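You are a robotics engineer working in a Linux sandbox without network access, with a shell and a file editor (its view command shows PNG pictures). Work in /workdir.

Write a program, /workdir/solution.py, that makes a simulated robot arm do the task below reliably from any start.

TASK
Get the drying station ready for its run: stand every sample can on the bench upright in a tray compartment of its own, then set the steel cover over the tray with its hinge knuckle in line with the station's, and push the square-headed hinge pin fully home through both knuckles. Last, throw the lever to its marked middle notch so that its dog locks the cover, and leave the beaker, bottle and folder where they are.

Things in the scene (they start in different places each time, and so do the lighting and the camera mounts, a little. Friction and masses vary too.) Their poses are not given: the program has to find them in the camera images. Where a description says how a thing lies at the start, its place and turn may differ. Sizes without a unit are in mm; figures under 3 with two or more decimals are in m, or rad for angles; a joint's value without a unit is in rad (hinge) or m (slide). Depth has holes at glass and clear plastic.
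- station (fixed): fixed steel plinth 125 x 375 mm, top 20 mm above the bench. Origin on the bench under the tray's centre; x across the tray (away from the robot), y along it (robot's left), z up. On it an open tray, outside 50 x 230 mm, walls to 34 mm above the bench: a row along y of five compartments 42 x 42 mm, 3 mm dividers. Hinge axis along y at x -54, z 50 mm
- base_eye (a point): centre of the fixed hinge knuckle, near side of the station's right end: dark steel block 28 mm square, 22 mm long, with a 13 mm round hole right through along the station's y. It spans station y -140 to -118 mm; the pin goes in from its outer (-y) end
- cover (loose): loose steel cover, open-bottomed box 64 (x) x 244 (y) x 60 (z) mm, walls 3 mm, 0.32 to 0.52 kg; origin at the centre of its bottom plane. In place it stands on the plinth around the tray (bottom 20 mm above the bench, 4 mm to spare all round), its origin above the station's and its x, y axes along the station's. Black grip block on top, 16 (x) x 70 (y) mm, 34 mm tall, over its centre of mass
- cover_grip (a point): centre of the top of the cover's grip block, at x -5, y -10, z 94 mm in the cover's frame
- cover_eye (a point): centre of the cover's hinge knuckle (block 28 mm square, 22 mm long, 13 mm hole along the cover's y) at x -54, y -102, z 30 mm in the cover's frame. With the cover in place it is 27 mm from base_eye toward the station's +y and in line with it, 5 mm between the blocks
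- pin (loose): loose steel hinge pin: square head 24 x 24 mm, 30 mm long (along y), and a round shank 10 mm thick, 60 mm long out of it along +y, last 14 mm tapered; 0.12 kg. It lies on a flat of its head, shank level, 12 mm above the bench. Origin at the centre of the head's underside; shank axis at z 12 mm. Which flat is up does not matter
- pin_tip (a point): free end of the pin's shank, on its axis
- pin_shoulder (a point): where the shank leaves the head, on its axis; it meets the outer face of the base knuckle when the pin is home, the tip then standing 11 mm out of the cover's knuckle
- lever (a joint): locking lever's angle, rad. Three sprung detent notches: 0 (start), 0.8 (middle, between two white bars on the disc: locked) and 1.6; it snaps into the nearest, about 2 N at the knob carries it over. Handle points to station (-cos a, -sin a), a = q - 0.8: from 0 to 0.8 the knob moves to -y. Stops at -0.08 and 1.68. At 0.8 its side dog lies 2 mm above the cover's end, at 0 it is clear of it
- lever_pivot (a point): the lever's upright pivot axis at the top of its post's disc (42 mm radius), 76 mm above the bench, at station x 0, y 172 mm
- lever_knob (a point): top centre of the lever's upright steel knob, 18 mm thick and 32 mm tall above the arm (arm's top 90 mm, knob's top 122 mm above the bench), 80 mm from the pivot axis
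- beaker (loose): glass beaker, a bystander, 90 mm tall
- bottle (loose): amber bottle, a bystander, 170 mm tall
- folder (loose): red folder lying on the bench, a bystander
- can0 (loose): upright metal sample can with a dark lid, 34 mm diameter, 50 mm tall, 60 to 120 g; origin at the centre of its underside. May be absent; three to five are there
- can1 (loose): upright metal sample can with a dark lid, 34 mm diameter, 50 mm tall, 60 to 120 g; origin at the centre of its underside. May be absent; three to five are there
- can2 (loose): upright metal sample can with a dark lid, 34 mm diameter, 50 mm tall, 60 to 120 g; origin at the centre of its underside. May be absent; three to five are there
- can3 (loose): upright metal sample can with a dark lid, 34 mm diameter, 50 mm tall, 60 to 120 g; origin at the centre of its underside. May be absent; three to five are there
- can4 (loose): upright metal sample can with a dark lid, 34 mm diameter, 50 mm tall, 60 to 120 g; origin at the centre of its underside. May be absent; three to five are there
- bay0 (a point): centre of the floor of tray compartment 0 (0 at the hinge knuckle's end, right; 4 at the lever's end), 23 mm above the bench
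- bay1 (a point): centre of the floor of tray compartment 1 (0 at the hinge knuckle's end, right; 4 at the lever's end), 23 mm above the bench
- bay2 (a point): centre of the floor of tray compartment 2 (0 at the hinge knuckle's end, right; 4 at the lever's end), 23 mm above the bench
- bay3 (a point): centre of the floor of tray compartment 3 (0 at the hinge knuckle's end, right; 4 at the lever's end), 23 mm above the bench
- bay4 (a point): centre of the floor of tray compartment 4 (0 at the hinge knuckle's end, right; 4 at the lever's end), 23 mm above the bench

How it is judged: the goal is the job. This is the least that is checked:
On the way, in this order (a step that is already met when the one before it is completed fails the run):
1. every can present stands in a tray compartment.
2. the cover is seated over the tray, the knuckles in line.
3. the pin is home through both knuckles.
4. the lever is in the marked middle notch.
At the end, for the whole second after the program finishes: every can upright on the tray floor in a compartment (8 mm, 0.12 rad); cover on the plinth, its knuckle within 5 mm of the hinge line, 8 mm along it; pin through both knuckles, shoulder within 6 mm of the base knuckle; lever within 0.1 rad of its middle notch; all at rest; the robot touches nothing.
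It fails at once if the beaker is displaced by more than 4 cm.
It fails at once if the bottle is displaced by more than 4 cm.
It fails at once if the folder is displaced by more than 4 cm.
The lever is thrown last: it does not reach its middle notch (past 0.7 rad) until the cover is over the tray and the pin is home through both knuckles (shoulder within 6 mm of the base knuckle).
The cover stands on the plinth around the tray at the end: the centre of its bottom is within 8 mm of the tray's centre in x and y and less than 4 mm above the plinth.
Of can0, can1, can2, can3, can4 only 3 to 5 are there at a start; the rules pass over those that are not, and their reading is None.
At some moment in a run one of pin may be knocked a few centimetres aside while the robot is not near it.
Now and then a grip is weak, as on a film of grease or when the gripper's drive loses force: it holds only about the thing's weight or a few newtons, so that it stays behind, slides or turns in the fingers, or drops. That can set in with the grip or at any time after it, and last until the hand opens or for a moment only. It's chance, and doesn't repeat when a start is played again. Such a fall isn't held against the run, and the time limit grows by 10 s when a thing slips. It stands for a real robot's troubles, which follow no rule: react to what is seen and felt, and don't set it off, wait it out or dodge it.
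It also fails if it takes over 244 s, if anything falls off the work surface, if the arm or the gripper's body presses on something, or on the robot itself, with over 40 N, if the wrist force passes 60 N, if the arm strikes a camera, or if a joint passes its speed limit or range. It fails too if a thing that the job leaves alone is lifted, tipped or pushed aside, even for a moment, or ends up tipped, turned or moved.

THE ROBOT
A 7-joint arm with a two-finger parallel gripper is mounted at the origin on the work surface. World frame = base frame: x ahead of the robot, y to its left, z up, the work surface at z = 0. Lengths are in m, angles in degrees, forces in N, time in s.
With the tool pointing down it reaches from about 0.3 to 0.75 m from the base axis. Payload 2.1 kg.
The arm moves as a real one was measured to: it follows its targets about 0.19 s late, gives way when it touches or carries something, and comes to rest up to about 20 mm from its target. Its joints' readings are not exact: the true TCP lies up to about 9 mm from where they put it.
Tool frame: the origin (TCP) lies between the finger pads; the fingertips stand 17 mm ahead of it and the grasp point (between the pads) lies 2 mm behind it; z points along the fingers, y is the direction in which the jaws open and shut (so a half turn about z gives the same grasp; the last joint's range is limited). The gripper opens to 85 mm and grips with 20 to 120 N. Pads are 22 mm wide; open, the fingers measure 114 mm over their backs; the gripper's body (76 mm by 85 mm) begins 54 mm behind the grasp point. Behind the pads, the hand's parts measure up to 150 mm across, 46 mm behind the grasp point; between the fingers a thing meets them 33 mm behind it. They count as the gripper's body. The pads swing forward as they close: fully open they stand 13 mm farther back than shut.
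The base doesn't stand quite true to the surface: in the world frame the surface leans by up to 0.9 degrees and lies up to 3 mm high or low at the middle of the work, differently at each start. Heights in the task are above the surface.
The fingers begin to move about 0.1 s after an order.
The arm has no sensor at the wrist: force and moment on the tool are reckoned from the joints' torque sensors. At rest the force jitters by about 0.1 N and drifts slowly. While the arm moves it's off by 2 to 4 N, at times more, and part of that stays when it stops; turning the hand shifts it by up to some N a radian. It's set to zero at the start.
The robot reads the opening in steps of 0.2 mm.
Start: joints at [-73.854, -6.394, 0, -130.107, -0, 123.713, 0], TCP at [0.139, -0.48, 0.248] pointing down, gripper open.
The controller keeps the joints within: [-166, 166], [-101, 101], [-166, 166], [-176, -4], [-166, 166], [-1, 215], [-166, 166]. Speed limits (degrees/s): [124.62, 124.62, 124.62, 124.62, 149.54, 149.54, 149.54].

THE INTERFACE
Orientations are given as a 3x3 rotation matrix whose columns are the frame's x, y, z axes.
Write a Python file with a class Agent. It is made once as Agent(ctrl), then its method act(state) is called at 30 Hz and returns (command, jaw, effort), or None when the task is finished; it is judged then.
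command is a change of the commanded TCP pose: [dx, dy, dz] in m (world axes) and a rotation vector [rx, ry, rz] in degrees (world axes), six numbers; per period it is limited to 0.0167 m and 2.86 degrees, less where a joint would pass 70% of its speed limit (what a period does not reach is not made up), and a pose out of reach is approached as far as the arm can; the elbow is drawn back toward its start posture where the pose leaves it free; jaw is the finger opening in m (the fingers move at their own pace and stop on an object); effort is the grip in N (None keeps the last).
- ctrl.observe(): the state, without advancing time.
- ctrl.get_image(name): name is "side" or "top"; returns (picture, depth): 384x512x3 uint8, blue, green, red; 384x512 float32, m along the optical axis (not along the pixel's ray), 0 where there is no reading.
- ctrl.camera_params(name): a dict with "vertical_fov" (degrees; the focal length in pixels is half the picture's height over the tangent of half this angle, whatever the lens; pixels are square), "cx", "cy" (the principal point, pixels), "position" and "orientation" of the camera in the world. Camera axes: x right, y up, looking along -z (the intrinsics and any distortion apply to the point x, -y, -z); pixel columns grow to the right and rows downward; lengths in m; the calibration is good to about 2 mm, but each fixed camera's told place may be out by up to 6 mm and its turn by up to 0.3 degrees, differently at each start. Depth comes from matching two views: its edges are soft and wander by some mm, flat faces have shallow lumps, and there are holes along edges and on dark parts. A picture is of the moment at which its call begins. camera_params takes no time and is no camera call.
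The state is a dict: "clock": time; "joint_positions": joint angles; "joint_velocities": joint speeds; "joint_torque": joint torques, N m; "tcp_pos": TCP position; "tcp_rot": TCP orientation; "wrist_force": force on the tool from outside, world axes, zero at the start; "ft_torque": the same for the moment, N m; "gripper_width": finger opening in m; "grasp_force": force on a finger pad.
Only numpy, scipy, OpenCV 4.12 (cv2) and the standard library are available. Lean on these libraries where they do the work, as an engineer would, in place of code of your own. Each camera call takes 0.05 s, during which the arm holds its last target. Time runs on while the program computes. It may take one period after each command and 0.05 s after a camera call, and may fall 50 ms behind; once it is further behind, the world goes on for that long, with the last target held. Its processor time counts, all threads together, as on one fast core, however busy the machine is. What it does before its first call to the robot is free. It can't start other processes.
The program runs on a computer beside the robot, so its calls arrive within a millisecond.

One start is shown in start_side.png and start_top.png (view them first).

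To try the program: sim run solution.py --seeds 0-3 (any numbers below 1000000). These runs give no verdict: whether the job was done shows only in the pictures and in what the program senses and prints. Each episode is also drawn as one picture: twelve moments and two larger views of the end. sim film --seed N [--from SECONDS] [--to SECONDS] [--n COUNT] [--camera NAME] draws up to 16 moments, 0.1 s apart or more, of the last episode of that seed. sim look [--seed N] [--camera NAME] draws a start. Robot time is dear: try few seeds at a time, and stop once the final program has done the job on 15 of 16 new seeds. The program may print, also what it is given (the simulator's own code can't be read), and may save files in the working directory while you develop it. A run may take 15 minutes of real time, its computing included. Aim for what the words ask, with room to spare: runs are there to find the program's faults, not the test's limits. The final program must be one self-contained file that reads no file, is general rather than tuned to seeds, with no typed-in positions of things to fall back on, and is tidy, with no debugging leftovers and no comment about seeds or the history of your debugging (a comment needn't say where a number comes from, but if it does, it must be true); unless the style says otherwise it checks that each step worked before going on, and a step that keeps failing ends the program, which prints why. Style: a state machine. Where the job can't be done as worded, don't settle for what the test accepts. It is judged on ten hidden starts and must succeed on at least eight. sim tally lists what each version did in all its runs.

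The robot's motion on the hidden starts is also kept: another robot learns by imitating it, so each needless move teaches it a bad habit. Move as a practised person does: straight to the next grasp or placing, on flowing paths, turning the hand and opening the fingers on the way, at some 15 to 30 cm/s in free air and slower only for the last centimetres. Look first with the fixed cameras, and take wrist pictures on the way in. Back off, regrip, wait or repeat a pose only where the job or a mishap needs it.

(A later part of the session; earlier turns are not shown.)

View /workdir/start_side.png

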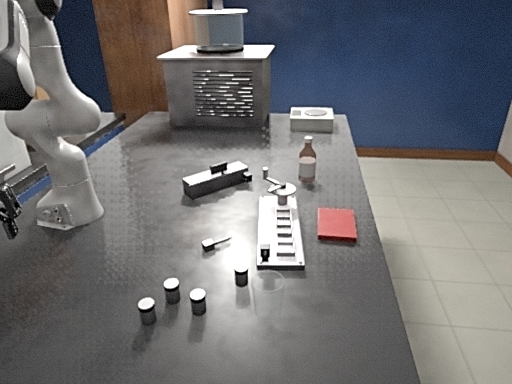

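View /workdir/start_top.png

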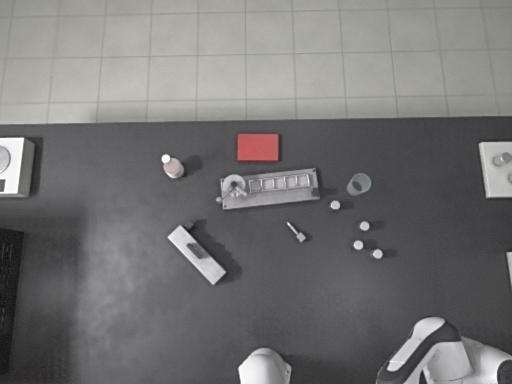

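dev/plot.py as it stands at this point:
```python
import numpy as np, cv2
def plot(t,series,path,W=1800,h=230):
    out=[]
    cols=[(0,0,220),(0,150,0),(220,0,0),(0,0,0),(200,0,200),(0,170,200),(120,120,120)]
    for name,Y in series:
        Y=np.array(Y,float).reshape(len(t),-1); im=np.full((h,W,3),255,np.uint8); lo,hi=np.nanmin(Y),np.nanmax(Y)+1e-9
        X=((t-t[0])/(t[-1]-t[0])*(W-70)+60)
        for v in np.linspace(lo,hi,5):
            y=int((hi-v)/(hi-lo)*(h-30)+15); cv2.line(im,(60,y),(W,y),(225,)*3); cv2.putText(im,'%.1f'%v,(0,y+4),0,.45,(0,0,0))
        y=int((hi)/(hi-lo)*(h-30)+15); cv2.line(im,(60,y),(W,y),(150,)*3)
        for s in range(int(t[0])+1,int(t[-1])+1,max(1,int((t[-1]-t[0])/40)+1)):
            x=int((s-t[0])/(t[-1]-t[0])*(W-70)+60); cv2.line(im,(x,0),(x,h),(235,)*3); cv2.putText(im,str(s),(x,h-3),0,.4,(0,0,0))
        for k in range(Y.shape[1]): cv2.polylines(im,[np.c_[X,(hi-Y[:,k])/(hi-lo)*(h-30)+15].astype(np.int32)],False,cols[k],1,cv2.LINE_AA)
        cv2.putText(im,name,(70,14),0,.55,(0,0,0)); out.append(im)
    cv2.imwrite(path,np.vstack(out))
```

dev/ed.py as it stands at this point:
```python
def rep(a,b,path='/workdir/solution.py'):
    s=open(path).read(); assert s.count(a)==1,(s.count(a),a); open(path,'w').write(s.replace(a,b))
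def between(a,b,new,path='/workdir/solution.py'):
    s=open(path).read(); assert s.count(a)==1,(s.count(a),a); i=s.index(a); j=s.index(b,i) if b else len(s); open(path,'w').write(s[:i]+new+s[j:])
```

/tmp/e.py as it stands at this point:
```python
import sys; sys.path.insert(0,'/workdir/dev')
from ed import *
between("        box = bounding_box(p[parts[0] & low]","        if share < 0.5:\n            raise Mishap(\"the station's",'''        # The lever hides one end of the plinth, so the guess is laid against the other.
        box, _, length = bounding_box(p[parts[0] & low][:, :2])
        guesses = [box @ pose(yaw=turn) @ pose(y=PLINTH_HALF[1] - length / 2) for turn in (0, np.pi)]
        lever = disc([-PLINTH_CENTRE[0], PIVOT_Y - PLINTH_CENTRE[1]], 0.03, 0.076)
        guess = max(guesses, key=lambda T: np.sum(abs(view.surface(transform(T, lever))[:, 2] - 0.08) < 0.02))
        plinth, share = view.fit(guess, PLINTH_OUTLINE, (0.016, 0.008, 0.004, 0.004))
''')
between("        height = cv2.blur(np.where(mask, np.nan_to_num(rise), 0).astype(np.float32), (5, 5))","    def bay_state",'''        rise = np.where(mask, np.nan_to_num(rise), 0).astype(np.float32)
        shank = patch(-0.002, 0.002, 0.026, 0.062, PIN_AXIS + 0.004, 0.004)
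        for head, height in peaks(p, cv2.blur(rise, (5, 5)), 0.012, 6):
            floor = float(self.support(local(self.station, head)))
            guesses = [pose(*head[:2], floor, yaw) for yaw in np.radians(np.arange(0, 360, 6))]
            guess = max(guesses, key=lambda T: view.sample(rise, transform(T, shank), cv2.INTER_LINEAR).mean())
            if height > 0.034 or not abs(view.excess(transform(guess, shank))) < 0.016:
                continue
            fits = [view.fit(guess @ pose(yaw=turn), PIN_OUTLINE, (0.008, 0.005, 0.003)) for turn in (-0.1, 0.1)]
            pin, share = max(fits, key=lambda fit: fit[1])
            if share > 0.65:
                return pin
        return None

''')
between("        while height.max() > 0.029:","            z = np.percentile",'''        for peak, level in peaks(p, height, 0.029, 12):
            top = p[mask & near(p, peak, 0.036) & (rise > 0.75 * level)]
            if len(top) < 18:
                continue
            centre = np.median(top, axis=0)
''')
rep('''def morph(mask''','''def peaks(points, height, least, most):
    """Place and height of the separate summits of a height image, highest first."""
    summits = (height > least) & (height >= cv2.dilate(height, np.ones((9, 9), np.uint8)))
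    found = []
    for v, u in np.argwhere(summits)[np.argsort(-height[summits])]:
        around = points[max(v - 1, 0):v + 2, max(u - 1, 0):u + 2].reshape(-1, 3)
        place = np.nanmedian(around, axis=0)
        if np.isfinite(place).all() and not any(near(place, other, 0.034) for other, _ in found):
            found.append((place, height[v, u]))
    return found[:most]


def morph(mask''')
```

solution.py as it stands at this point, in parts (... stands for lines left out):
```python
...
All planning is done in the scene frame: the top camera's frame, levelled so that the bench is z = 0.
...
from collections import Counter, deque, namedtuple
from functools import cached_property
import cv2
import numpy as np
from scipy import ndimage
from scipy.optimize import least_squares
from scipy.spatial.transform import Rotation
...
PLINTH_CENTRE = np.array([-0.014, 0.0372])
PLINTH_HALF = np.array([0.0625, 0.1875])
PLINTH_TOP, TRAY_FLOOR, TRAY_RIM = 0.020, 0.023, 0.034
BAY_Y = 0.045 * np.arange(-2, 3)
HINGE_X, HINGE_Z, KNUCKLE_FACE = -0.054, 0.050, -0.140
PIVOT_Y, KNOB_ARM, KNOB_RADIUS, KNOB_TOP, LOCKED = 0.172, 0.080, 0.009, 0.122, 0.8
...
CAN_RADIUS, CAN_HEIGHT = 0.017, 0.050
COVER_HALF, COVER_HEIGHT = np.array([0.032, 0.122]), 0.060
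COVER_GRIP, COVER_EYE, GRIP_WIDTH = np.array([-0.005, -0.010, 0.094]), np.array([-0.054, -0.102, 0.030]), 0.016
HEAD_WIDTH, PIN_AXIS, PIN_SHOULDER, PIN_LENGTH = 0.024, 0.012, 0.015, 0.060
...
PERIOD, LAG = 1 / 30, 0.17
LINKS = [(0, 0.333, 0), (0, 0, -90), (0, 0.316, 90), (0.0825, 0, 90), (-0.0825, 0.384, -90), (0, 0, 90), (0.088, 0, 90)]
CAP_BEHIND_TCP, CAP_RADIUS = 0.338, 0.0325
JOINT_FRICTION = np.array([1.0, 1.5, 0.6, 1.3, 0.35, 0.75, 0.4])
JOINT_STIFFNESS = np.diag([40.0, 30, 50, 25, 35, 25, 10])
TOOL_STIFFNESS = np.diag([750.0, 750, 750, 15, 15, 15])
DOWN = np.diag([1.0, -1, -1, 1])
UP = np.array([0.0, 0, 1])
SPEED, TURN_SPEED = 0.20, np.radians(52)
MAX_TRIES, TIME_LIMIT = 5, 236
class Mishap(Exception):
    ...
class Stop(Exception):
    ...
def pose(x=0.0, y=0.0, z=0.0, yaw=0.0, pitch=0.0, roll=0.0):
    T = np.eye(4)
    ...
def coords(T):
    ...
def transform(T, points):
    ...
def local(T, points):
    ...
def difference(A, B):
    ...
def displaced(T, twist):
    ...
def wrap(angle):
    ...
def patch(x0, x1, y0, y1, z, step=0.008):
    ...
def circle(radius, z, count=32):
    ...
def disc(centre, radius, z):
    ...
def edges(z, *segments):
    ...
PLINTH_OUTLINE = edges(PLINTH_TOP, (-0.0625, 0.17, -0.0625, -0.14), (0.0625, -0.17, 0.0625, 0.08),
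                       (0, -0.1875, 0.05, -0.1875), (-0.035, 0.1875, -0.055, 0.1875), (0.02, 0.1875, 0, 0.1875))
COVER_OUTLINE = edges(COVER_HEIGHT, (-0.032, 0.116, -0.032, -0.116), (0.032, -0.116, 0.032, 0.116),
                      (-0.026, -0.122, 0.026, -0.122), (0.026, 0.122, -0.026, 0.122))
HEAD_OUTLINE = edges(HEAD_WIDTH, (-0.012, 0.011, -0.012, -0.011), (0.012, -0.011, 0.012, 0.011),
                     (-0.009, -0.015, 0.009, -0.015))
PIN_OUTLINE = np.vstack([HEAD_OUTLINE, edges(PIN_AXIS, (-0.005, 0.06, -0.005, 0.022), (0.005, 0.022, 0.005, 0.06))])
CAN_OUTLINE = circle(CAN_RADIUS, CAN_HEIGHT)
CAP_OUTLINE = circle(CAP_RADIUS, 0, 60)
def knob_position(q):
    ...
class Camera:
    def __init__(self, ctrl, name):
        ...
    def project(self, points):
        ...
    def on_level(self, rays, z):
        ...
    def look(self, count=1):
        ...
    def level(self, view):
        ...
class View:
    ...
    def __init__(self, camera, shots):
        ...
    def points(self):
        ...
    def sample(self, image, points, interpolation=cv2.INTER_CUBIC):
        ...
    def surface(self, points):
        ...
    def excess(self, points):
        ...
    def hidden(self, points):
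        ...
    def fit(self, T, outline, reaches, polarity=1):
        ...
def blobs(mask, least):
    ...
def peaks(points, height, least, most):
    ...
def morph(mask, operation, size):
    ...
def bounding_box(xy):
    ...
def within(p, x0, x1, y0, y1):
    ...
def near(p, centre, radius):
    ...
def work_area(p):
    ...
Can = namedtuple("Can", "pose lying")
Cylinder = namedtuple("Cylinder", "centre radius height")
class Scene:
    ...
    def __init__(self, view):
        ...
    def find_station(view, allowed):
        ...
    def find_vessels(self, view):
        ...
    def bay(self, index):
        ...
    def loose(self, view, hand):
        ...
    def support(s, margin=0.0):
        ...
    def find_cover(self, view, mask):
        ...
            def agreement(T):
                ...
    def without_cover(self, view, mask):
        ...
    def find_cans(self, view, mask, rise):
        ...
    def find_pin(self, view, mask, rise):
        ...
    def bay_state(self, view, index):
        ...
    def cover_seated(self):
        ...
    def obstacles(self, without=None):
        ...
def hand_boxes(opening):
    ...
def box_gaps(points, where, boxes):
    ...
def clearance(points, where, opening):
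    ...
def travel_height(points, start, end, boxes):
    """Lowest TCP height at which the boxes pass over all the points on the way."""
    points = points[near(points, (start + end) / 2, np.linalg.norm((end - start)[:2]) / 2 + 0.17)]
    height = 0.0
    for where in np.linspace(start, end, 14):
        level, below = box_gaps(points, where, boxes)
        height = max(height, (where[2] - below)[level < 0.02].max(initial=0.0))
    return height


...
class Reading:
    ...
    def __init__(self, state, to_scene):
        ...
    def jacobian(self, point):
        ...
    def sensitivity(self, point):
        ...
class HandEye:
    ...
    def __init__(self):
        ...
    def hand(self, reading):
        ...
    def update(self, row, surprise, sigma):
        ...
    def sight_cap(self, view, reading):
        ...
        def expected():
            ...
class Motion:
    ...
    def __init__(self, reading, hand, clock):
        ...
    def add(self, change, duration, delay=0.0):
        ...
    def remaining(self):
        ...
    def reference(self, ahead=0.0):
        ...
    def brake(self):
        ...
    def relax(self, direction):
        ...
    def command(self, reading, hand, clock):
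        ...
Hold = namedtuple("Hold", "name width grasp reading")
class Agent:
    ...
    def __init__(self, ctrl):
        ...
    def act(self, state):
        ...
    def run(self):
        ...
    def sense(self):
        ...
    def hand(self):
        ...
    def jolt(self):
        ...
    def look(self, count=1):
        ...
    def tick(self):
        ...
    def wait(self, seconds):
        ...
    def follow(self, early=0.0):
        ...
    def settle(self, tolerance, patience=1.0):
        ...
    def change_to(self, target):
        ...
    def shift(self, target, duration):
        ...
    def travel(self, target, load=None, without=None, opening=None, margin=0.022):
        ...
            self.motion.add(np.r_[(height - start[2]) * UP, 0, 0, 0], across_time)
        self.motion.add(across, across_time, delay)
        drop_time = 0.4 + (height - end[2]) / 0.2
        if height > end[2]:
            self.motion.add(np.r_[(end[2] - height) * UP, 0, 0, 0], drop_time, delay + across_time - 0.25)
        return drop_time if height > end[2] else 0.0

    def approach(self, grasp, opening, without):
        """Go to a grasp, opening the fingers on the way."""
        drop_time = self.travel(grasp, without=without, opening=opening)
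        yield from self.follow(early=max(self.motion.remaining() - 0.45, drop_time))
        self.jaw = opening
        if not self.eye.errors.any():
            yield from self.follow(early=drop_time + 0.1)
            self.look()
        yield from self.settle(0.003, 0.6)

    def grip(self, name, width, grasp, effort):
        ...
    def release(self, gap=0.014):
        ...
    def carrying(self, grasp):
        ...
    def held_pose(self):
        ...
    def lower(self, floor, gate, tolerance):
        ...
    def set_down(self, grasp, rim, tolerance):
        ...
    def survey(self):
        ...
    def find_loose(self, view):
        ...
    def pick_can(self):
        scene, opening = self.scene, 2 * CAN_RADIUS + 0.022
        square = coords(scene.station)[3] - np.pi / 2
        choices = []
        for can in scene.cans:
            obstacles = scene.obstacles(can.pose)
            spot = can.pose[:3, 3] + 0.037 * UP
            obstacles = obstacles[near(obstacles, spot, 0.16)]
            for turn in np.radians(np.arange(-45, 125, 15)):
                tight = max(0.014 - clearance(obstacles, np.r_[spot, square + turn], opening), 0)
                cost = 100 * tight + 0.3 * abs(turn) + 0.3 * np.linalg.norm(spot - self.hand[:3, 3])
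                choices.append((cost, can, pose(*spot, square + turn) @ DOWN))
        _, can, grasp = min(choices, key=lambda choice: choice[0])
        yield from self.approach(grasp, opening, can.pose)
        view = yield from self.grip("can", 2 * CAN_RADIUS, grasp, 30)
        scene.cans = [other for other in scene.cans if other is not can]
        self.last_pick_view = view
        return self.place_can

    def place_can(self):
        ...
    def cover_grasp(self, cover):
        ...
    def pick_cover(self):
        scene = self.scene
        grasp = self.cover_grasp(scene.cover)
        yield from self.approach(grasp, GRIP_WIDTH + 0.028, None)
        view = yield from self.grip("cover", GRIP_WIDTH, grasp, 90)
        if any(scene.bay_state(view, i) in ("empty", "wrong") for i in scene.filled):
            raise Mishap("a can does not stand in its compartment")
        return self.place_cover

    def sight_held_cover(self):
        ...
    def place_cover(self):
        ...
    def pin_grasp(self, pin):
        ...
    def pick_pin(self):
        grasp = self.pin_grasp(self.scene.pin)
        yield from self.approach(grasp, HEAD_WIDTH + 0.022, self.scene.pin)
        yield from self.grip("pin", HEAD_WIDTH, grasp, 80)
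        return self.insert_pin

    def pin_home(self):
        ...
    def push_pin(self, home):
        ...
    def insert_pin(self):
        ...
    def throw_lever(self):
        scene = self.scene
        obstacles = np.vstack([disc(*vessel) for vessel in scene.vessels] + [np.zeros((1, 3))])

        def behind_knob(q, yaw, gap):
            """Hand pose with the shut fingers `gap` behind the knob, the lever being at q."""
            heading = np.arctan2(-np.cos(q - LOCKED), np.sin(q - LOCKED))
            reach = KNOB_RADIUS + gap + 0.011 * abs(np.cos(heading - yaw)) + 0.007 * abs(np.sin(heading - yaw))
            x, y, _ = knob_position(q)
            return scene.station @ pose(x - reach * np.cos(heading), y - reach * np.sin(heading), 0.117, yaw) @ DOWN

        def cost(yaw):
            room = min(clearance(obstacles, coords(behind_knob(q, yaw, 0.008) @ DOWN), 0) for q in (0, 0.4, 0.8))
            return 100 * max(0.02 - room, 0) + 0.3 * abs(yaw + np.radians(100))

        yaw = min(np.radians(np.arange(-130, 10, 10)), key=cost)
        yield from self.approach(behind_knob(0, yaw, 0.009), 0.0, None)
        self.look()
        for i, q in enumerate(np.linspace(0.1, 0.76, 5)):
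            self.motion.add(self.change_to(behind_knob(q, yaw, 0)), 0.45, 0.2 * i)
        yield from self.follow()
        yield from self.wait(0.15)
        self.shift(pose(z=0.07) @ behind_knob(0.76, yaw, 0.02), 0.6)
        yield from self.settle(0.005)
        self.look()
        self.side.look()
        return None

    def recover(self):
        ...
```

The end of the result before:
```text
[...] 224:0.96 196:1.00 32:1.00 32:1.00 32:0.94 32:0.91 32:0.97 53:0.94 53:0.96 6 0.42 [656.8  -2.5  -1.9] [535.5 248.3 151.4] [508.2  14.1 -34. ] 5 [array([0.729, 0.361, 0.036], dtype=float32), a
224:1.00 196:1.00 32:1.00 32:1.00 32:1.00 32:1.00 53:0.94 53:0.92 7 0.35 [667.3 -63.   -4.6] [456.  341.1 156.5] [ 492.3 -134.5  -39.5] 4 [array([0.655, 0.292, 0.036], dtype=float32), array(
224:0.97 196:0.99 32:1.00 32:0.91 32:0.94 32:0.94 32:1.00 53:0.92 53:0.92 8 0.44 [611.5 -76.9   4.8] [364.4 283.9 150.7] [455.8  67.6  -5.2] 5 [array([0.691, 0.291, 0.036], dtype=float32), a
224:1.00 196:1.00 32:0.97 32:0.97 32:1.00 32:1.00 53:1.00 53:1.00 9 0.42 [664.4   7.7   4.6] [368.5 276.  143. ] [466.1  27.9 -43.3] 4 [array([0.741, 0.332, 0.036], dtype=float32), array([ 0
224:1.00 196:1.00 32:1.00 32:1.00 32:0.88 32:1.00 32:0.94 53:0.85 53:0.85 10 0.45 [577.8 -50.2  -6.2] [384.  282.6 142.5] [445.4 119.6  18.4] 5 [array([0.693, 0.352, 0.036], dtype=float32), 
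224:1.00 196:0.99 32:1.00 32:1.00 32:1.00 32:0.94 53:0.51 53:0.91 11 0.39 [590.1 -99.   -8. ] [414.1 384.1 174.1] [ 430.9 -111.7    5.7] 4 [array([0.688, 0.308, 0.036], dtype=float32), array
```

```bash
cd /workdir; time sim run dev/wrap.py --seeds 0-1
cat > dev/lg.py <<'E'
import pickle,sys,numpy as np,cv2
from plot import plot
d=pickle.load(open('/workdir/data/r%s.pkl'%sys.argv[1],'rb')); L=d['log']
if len(sys.argv)>2: L=[l for l in L if float(sys.argv[2])<=l[0]['clock']<=float(sys.argv[3])]
t=np.array([l[0]['clock'] for l in L]); H=np.array([l[6][:3,3] for l in L]); E=np.array([l[3] for l in L])
sp=np.r_[0,np.linalg.norm(np.diff([l[0]['tcp_pos'] for l in L],axis=0),axis=1)/np.diff(t)]*1e3
plot(t,[('z,speed,width',np.c_[H[:,2]*1e3,sp,[l[0]['gripper_width']*1e3 for l in L]]),('err',np.clip(E[:,:3]*1e3,-8,8)),('roterr',np.clip(np.degrees(E[:,3:]),-2,2)),('cmd',[l[5][0][:3]*1e3 for l in L]),('F,grasp/5',[np.r_[l[0]['wrist_force'],l[0]['grasp_force']/5] for l in L])],'/tmp/a.png',h=260)
p=None;o=[]
for l in L:
    if l[1]!=p: o.append('%.1f %s'%(l[0]['clock'],l[1])); p=l[1]
print('; '.join(o))
E
```

```text
seed 0: ran (2.83 s, 0.07 s of it while the program computed)
  peaks (forces smoothed over 0.04 s; joint_speed as a share of its limit): {'wrist_N': 31.68, 'joint_speed': 0.43}
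  printed:
    1.5 s, pick_can: the hand came down on something
    Stopped: no recovery yet.
    log 363104
seed 1: ran (2.85 s, 0.13 s of it while the program computed)
  peaks (forces smoothed over 0.04 s; joint_speed as a share of its limit): {'wrist_N': 22.25, 'joint_speed': 0.35}
  printed:
    1.6 s, pick_can: the hand came down on something
    Stopped: no recovery yet.
    log 362029
seed 0 drawn, picture: /workdir/pics/film_17_0.png
seed 1 drawn, picture: /workdir/pics/film_17_1.png
2 run

real	0m20.814s
user	0m0.078s
sys	0m0.012s
```

```bash
cd /workdir; python3 dev/lg.py 363104; python3 - <<'E'
import pickle,numpy as np
d=pickle.load(open('data/r363104.pkl','rb'))
np.set_printoptions(precision=3,suppress=True,linewidth=200)
for l in d['log'][::2]: print(round(l[0]['clock'],2),l[2],l[6][:3,3],l[0]['wrist_force'])
E
```

View /workdir/pics/film_17_0.png

```text
0.0 pick_can/approach/follow
0.03 [ 0.139 -0.478  0.249 -1.289 -0.005 -0.002] [ 0.139 -0.478  0.249] [ 0.266  0.104 -0.013]
0.37 [ 0.142 -0.477  0.246 -1.294 -0.005 -0.002] [ 0.139 -0.478  0.249] [-0.095 -0.475 -0.132]
0.43 [ 0.149 -0.476  0.241 -1.305 -0.005 -0.002] [ 0.139 -0.478  0.249] [-0.09  -0.272 -0.017]
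0.5 [ 0.158 -0.475  0.233 -1.32  -0.005 -0.002] [ 0.139 -0.478  0.249] [-0.171 -0.707  0.11 ]
0.57 [ 0.17  -0.473  0.223 -1.34  -0.005 -0.002] [ 0.14  -0.478  0.247] [-1.38  -0.208 -0.095]
0.63 [ 0.185 -0.471  0.212 -1.364 -0.004 -0.002] [ 0.144 -0.478  0.244] [-1.64  -0.488  0.99 ]
0.7 [ 0.201 -0.468  0.199 -1.391 -0.004 -0.001] [ 0.152 -0.478  0.238] [-3.445  0.101 -0.017]
0.77 [ 0.219 -0.465  0.184 -1.42  -0.004 -0.001] [ 0.163 -0.477  0.23 ] [-3.446  0.966  1.836]
0.83 [ 0.238 -0.463  0.169 -1.45  -0.003 -0.001] [ 0.178 -0.474  0.218] [-2.864  0.561  3.116]
0.9 [ 0.257 -0.46   0.153 -1.482 -0.003 -0.001] [ 0.196 -0.471  0.205] [-0.866  0.863 -0.599]
0.97 [ 0.277 -0.457  0.137 -1.515 -0.002 -0.001] [ 0.215 -0.467  0.191] [-0.725  0.455 -0.939]
1.03 [ 0.296 -0.453  0.122 -1.547 -0.002 -0.001] [ 0.234 -0.462  0.176] [-0.634  0.431  1.048]
1.1 [ 0.316 -0.451  0.106 -1.578 -0.002 -0.001] [ 0.252 -0.457  0.159] [-0.485  0.456 -1.017]
1.17 [ 0.334 -0.448  0.092 -1.608 -0.001 -0.   ] [ 0.271 -0.452  0.143] [-1.211  0.795  0.295]
1.23 [ 0.35  -0.445  0.078 -1.635 -0.001 -0.   ] [ 0.29  -0.448  0.128] [-0.186 -1.157 -1.277]
1.3 [ 0.366 -0.443  0.066 -1.66  -0.001 -0.   ] [ 0.309 -0.445  0.113] [-1.344  0.191  0.402]
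1.37 [ 0.379 -0.441  0.055 -1.681 -0.    -0.   ] [ 0.327 -0.442  0.098] [-0.444  1.551 -1.589]
1.43 [ 0.389 -0.439  0.047 -1.698 -0.    -0.   ] [ 0.345 -0.439  0.084] [0.126 0.012 0.208]
1.5 [ 0.396 -0.438  0.041 -1.71  -0.    -0.   ] [ 0.361 -0.436  0.071] [ 0.695  1.938 -0.826]
```

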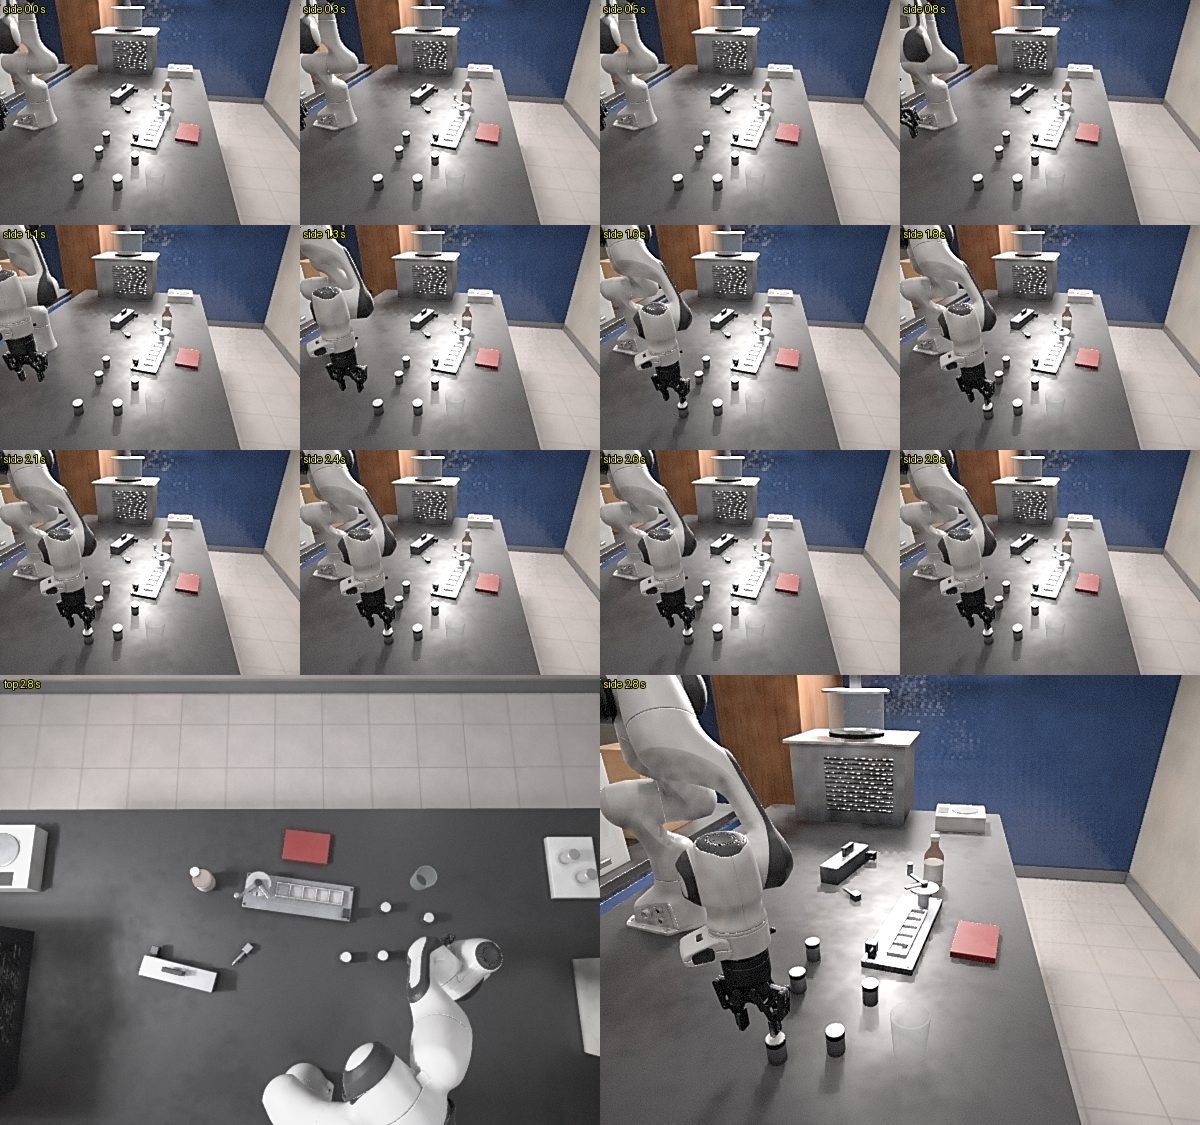

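```bash
cd /workdir; cat > /tmp/e.py <<'E'
import sys; sys.path.insert(0,'/workdir/dev')
from ed import *
rep("def approach(self, grasp, opening, without):","def approach(self, grasp, opening):")
rep("self.travel(grasp, without=without, opening=opening)","self.travel(grasp, opening=opening)")
rep("approach(grasp, opening, can.pose)","approach(grasp, opening)")
rep("0.028, None)","0.028)"); rep("0.022, self.scene.pin)","0.022)"); rep("0.009), 0.0, None)","0.009), 0.0)")
rep("    height = 0.0\n    for where","    height = -min(box[2] for box in boxes)\n    for where")
E
python3 /tmp/e.py; time sim run dev/wrap.py --seeds 0-1; python3 dev/lg.py 363104 0 20
```

View /tmp/a.png

```text
seed 0: ran (16.0 s, 0.12 s of it while the program computed)
  peaks (forces smoothed over 0.04 s; joint_speed as a share of its limit): {'wrist_N': 10.69, 'joint_speed': 0.42}
  printed:
      t7.7 land 0.4 lat [1.2 0.5]
      t14.5 land 6.0 lat [0.9 0.1]
    14.7 s, place_can: the can landed 6 mm from the tray's floor
    Stopped: no recovery yet.
    log 363104
seed 1: ran (38.87 s, 0.08 s of it while the program computed)
  peaks (forces smoothed over 0.04 s; joint_speed as a share of its limit): {'wrist_N': 20.22, 'joint_speed': 0.4}
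  printed:
      t7.4 land 7.8 lat [ 0.7 -0.5]
      t9.6 land 8.3 lat [4.1 1. ]
      t11.5 land 3.6 lat [0.9 0.5]
      t18.4 land -1.8 lat [0.5 0.7]
      t25.7 land -2.0 lat [0.4 0.5]
      t34.0 land -2.3 lat [1.4 0.9]
    37.6 s, pick_cover: the hand came down on something
    Stopped: no recovery yet.
    log 362029
seed 0 drawn, picture: /workdir/pics/film_19_0.png
seed 1 drawn, picture: /workdir/pics/film_19_1.png
2 run
0.0 pick_can/approach/follow; 1.4 pick_can/approach/settle/follow; 2.1 pick_can/approach/settle; 2.2 pick_can/grip; 2.5 place_can/follow; 5.9 place_can/set_down/lower/lower; 7.7 place_can/release; 7.8 pick_can/approach/follow; 8.3 pick_can/approach/settle/follow; 10.1 pick_can/approach/settle; 10.6 pick_can/grip; 10.9 place_can/follow; 12.9 place_can/set_down/lower/lower; 14.5 place_can/release

real	2m2.204s
user	0m0.061s
sys	0m0.012s
```

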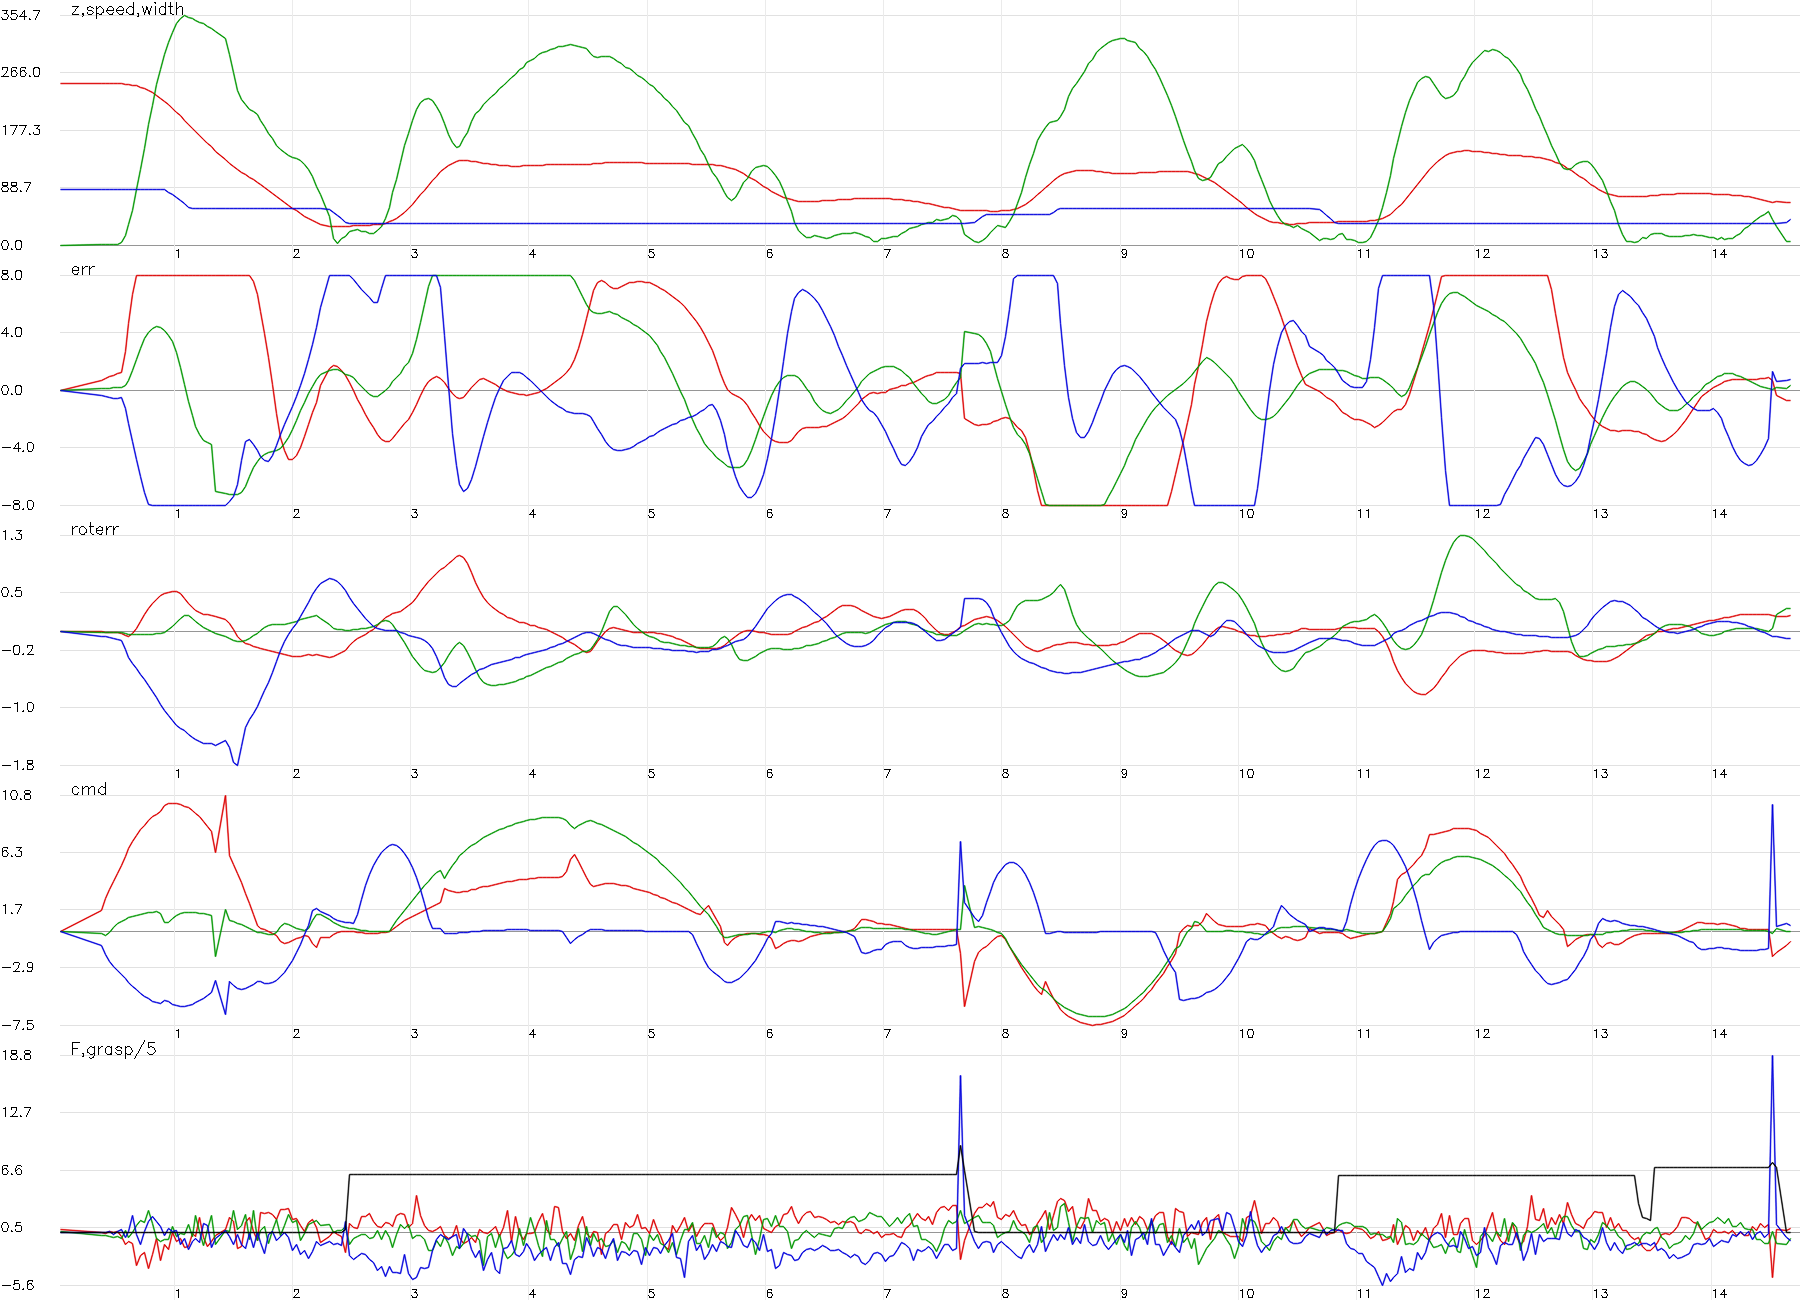

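```bash
cd /workdir; cat > dev/idn.py <<'E'
import sys,pickle; sys.path.insert(0,'/workdir')
from solution import *
from plot import plot
np.set_printoptions(precision=3,suppress=True,linewidth=200)
rows=[]
def prep(sts,C):
    t=np.array([s['clock'] for s in sts]); tt=np.arange(t[0]+.5,t[-1],1/30)
    ip=lambda Y,x: np.stack([np.interp(x,t,c) for c in np.array(Y).T],1)
    Rd=[Reading(s,np.eye(4)) for s in sts]; V=np.radians([s['joint_velocities'] for s in sts])
    A=ndimage.gaussian_filter1d(np.gradient(V,t,axis=0),1,axis=0); F=np.array([s['wrist_force'] for s in sts])
    Cc=np.array([coords(c@DOWN) for c in C]); Cc[:,3]=np.unwrap(Cc[:,3])
    bad=ndimage.maximum_filter1d((abs(F-ndimage.median_filter(F,(41,1))).max(1)>5)|(F[:,2]>6),15)
    for i in range(15,len(t)):
        if bad[i]: continue
        r=Rd[i]; p=r.tool[:3,3]; J=r.jacobian(p); Jf=r.jacobian(p-.16*r.tool[:3,2])
        E=[difference(pose(*ip(Cc,[t[i]-d])[0])@DOWN,r.tool) for d in DS]
        Jw=r.jacobian(r.origins[5])[:3].copy(); Jw[:,4:]=0; Je=r.jacobian(r.origins[3])[:3].copy(); Je[:,3:]=0; Jh=r.jacobian(p-.2*r.tool[:3,2])[:3]
        rows.append((J,Jf,V[i],A[i],E,Jw.T@Jw@A[i],Je.T@Je@A[i],Jh.T@Jh@A[i]))
DS=[0,.033,.066,.1]
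for k in sys.argv[1:]:
    d=pickle.load(open('data/r%s.pkl'%k,'rb')); L=d['log']; T=Reading(L[0][0],np.eye(4)).tool; C=[]
    for l in L: T=displaced(T,np.r_[l[5][0][:3],np.radians(l[5][0][3:])]); C.append(T)
    prep([l[0] for l in L],C)
J,Jf,V,A,E,Mw,Me,Mh=[np.array(x) for x in zip(*rows)]
S=np.tanh(V/.004); stuck=(abs(V)<.01); W=np.array([1,1,1,.15,.15,.15])*1e3
K=np.einsum('nji,jl,nlk->nik',Jf,TOOL_STIFFNESS,Jf)+JOINT_STIFFNESS; G=J@np.linalg.inv(K)
I=np.eye(7)
for di,dd in enumerate(DS):
    tau=np.concatenate([S[:,:,None]*I,V[:,:,None]*I,A[:,:,None]*I,np.stack([Mw,Me,Mh],-1)],-1)
    X=np.concatenate([G@tau,(J@V[...,None])],-1)*W[:,None]; y=E[:,di]*W
    # whiten: stuck joints carry unknown friction
    Gs=G*W[:,None]*(JOINT_FRICTION*stuck*.6)[:,None,:]; Cv=Gs@Gs.transpose(0,2,1)+np.eye(6); Wh=np.linalg.inv(np.linalg.cholesky(Cv))
    Xw=(Wh@X).reshape(-1,X.shape[-1]); yw=(Wh@y[...,None]).ravel()
    r=least_squares(lambda x:np.r_[Xw@x-yw,x[:-1]*.5],np.zeros(Xw.shape[1]),loss='soft_l1',x_scale='jac'); x=r.x
    print(dd,round(r.cost),'f',x[:7],'b',x[7:14],'m',x[14:21],x[21:]); 
    if di==1: res=y-X@x; plot(np.arange(len(y))/30,[('e',y[:,:3]),('res',res[:,:3]),('rr',res[:,3:]/150*57)],'/tmp/a.png')
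E
OMP_NUM_THREADS=1 python3 dev/idn.py 363104 362029
cat > dev/cap.py <<'E'
import sys,pickle; sys.path.insert(0,'/workdir')
from solution import *
np.set_printoptions(precision=1,suppress=True,linewidth=200)
class C:
    def __init__(s,d): s.d=d
    def camera_params(s,n): return s.d['cp'][n]
out=[]
for k in sys.argv[1:]:
    d=pickle.load(open('data/r%s.pkl'%k,'rb')); cam=Camera(C(d),'top'); cam.pose=d['top']; print(k,d['err']*1e3)
    for n,st,nm,r in d['ims'][4:]:
        if n!='top': continue
        v=View(cam,[r]); T=Reading(st,d['to_scene']).tool@pose(z=-CAP_BEHIND_TCP)@DOWN
        c,sh=v.fit(T,CAP_OUTLINE,(.016,.008,.004),-1); rise=v.excess(transform(c,disc((0,0),.02,0)))
        print('%.1f'%st['clock'],nm,T[:3,3]*1e3,(c-T)[:2,3]*1e3,'%.1f %.2f'%(rise*1e3,sh))
        u=cam.project(c[:3,3]).astype(int); im=cv2.resize(r[0][u[1]-20:u[1]+20,u[0]-20:u[0]+20],None,fx=8,fy=8,interpolation=cv2.INTER_CUBIC)
        for p in cam.project(transform(c,CAP_OUTLINE[:,:3])): cv2.circle(im,tuple(int(x) for x in (p-u+20.5)*8),1,(0,0,255))
        out.append(im)
out=out[:18]; out+=[out[0]*0]*(-len(out)%6)
cv2.imwrite('/tmp/b.png',np.vstack([np.hstack(out[i:i+6]) for i in range(0,len(out),6)]))
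E
python3 dev/cap.py 363104 362029
```

View /tmp/b.png

View /tmp/a.png

```text
0 11441 f [-0.087  2.485  0.628  1.034  1.018  0.687  0.354] b [ 7.737 -0.246 -1.879  4.98  -8.641 -0.528  0.413] m [ 2.564  2.442  0.142  0.52   0.046 -0.008  0.188] [15.776 -9.052  6.791  0.192]
0.033 9834 f [0.068 2.475 0.693 1.027 1.03  0.674 0.384] b [ 4.328  0.46  -4.067  4.522 -7.203 -0.336  0.322] m [ 2.374  2.569  0.183  0.307  0.012 -0.033  0.131] [ 11.632 -12.334   6.144   0.168]
0.066 8857 f [0.217 2.599 0.741 0.992 1.048 0.671 0.409] b [ 1.216  0.707 -5.168  4.25  -5.994 -0.269  0.243] m [ 2.111  1.787  0.245  0.13  -0.07  -0.055  0.072] [ 7.187 -6.759  5.55   0.141]
0.1 8311 f [0.332 2.635 0.744 1.    1.052 0.663 0.423] b [-0.484  1.023 -4.417  4.179 -5.167 -0.301  0.204] m [ 1.986  1.134  0.16  -0.01  -0.154 -0.034  0.014] [ 2.483 -2.937  5.577  0.11 ]
363104 [ 3.6  2.1 -0.5  0.1  0.5 -2.7 -2.4 -0.9 -1.4 -3.4  0.3  1.3  0.1]
1.4  [ 310.  -443.6  483.6] [1.3 3.6] -0.6 0.98
2.2  [ 399.2 -443.3  370.4] [0.6 3.2] -0.9 0.65
7.7  [641.4  64.6 392.5] [ 2.8 -1.6] -0.8 0.98
10.6  [ 411.9 -139.2  373.2] [1.9 0.8] 0.7 0.97
14.6  [632.1  25.4 405.6] [ 2.8 -1.6] 1.1 1.00
362029 [-4.1  7.1 -8.2 -0.3 -0.3 -2.3 -1.4  0.3  0.9 -2.3  0.2  0.3  0. ]
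1.2  [ 276.5 -427.1  492.4] [-4.7 12.5] -9.4 1.00
2.1  [ 373.6 -411.6  379.6] [-6.  12.2] -10.2 0.97
11.6  [685.5  96.7 403.2] [-7.2  5.5] -7.3 1.00
14.3  [ 502.7 -122.1  380.7] [-6.8  8.1] -6.2 0.97
18.4  [684.1  52.  406.2] [-7.5  5.7] -7.2 0.95
21.4  [ 525.4 -220.6  379.3] [-7.2  9.4] -11.1 0.88
25.8  [690.7   7.7 405.4] [-7.9  6.3] -9.5 0.95
29.4  [ 472.6 -371.3  381.7] [-7.  11.6] -9.9 0.85
34.1  [696.9 -35.2 407.4] [-7.4  6.7] -10.1 0.90
```

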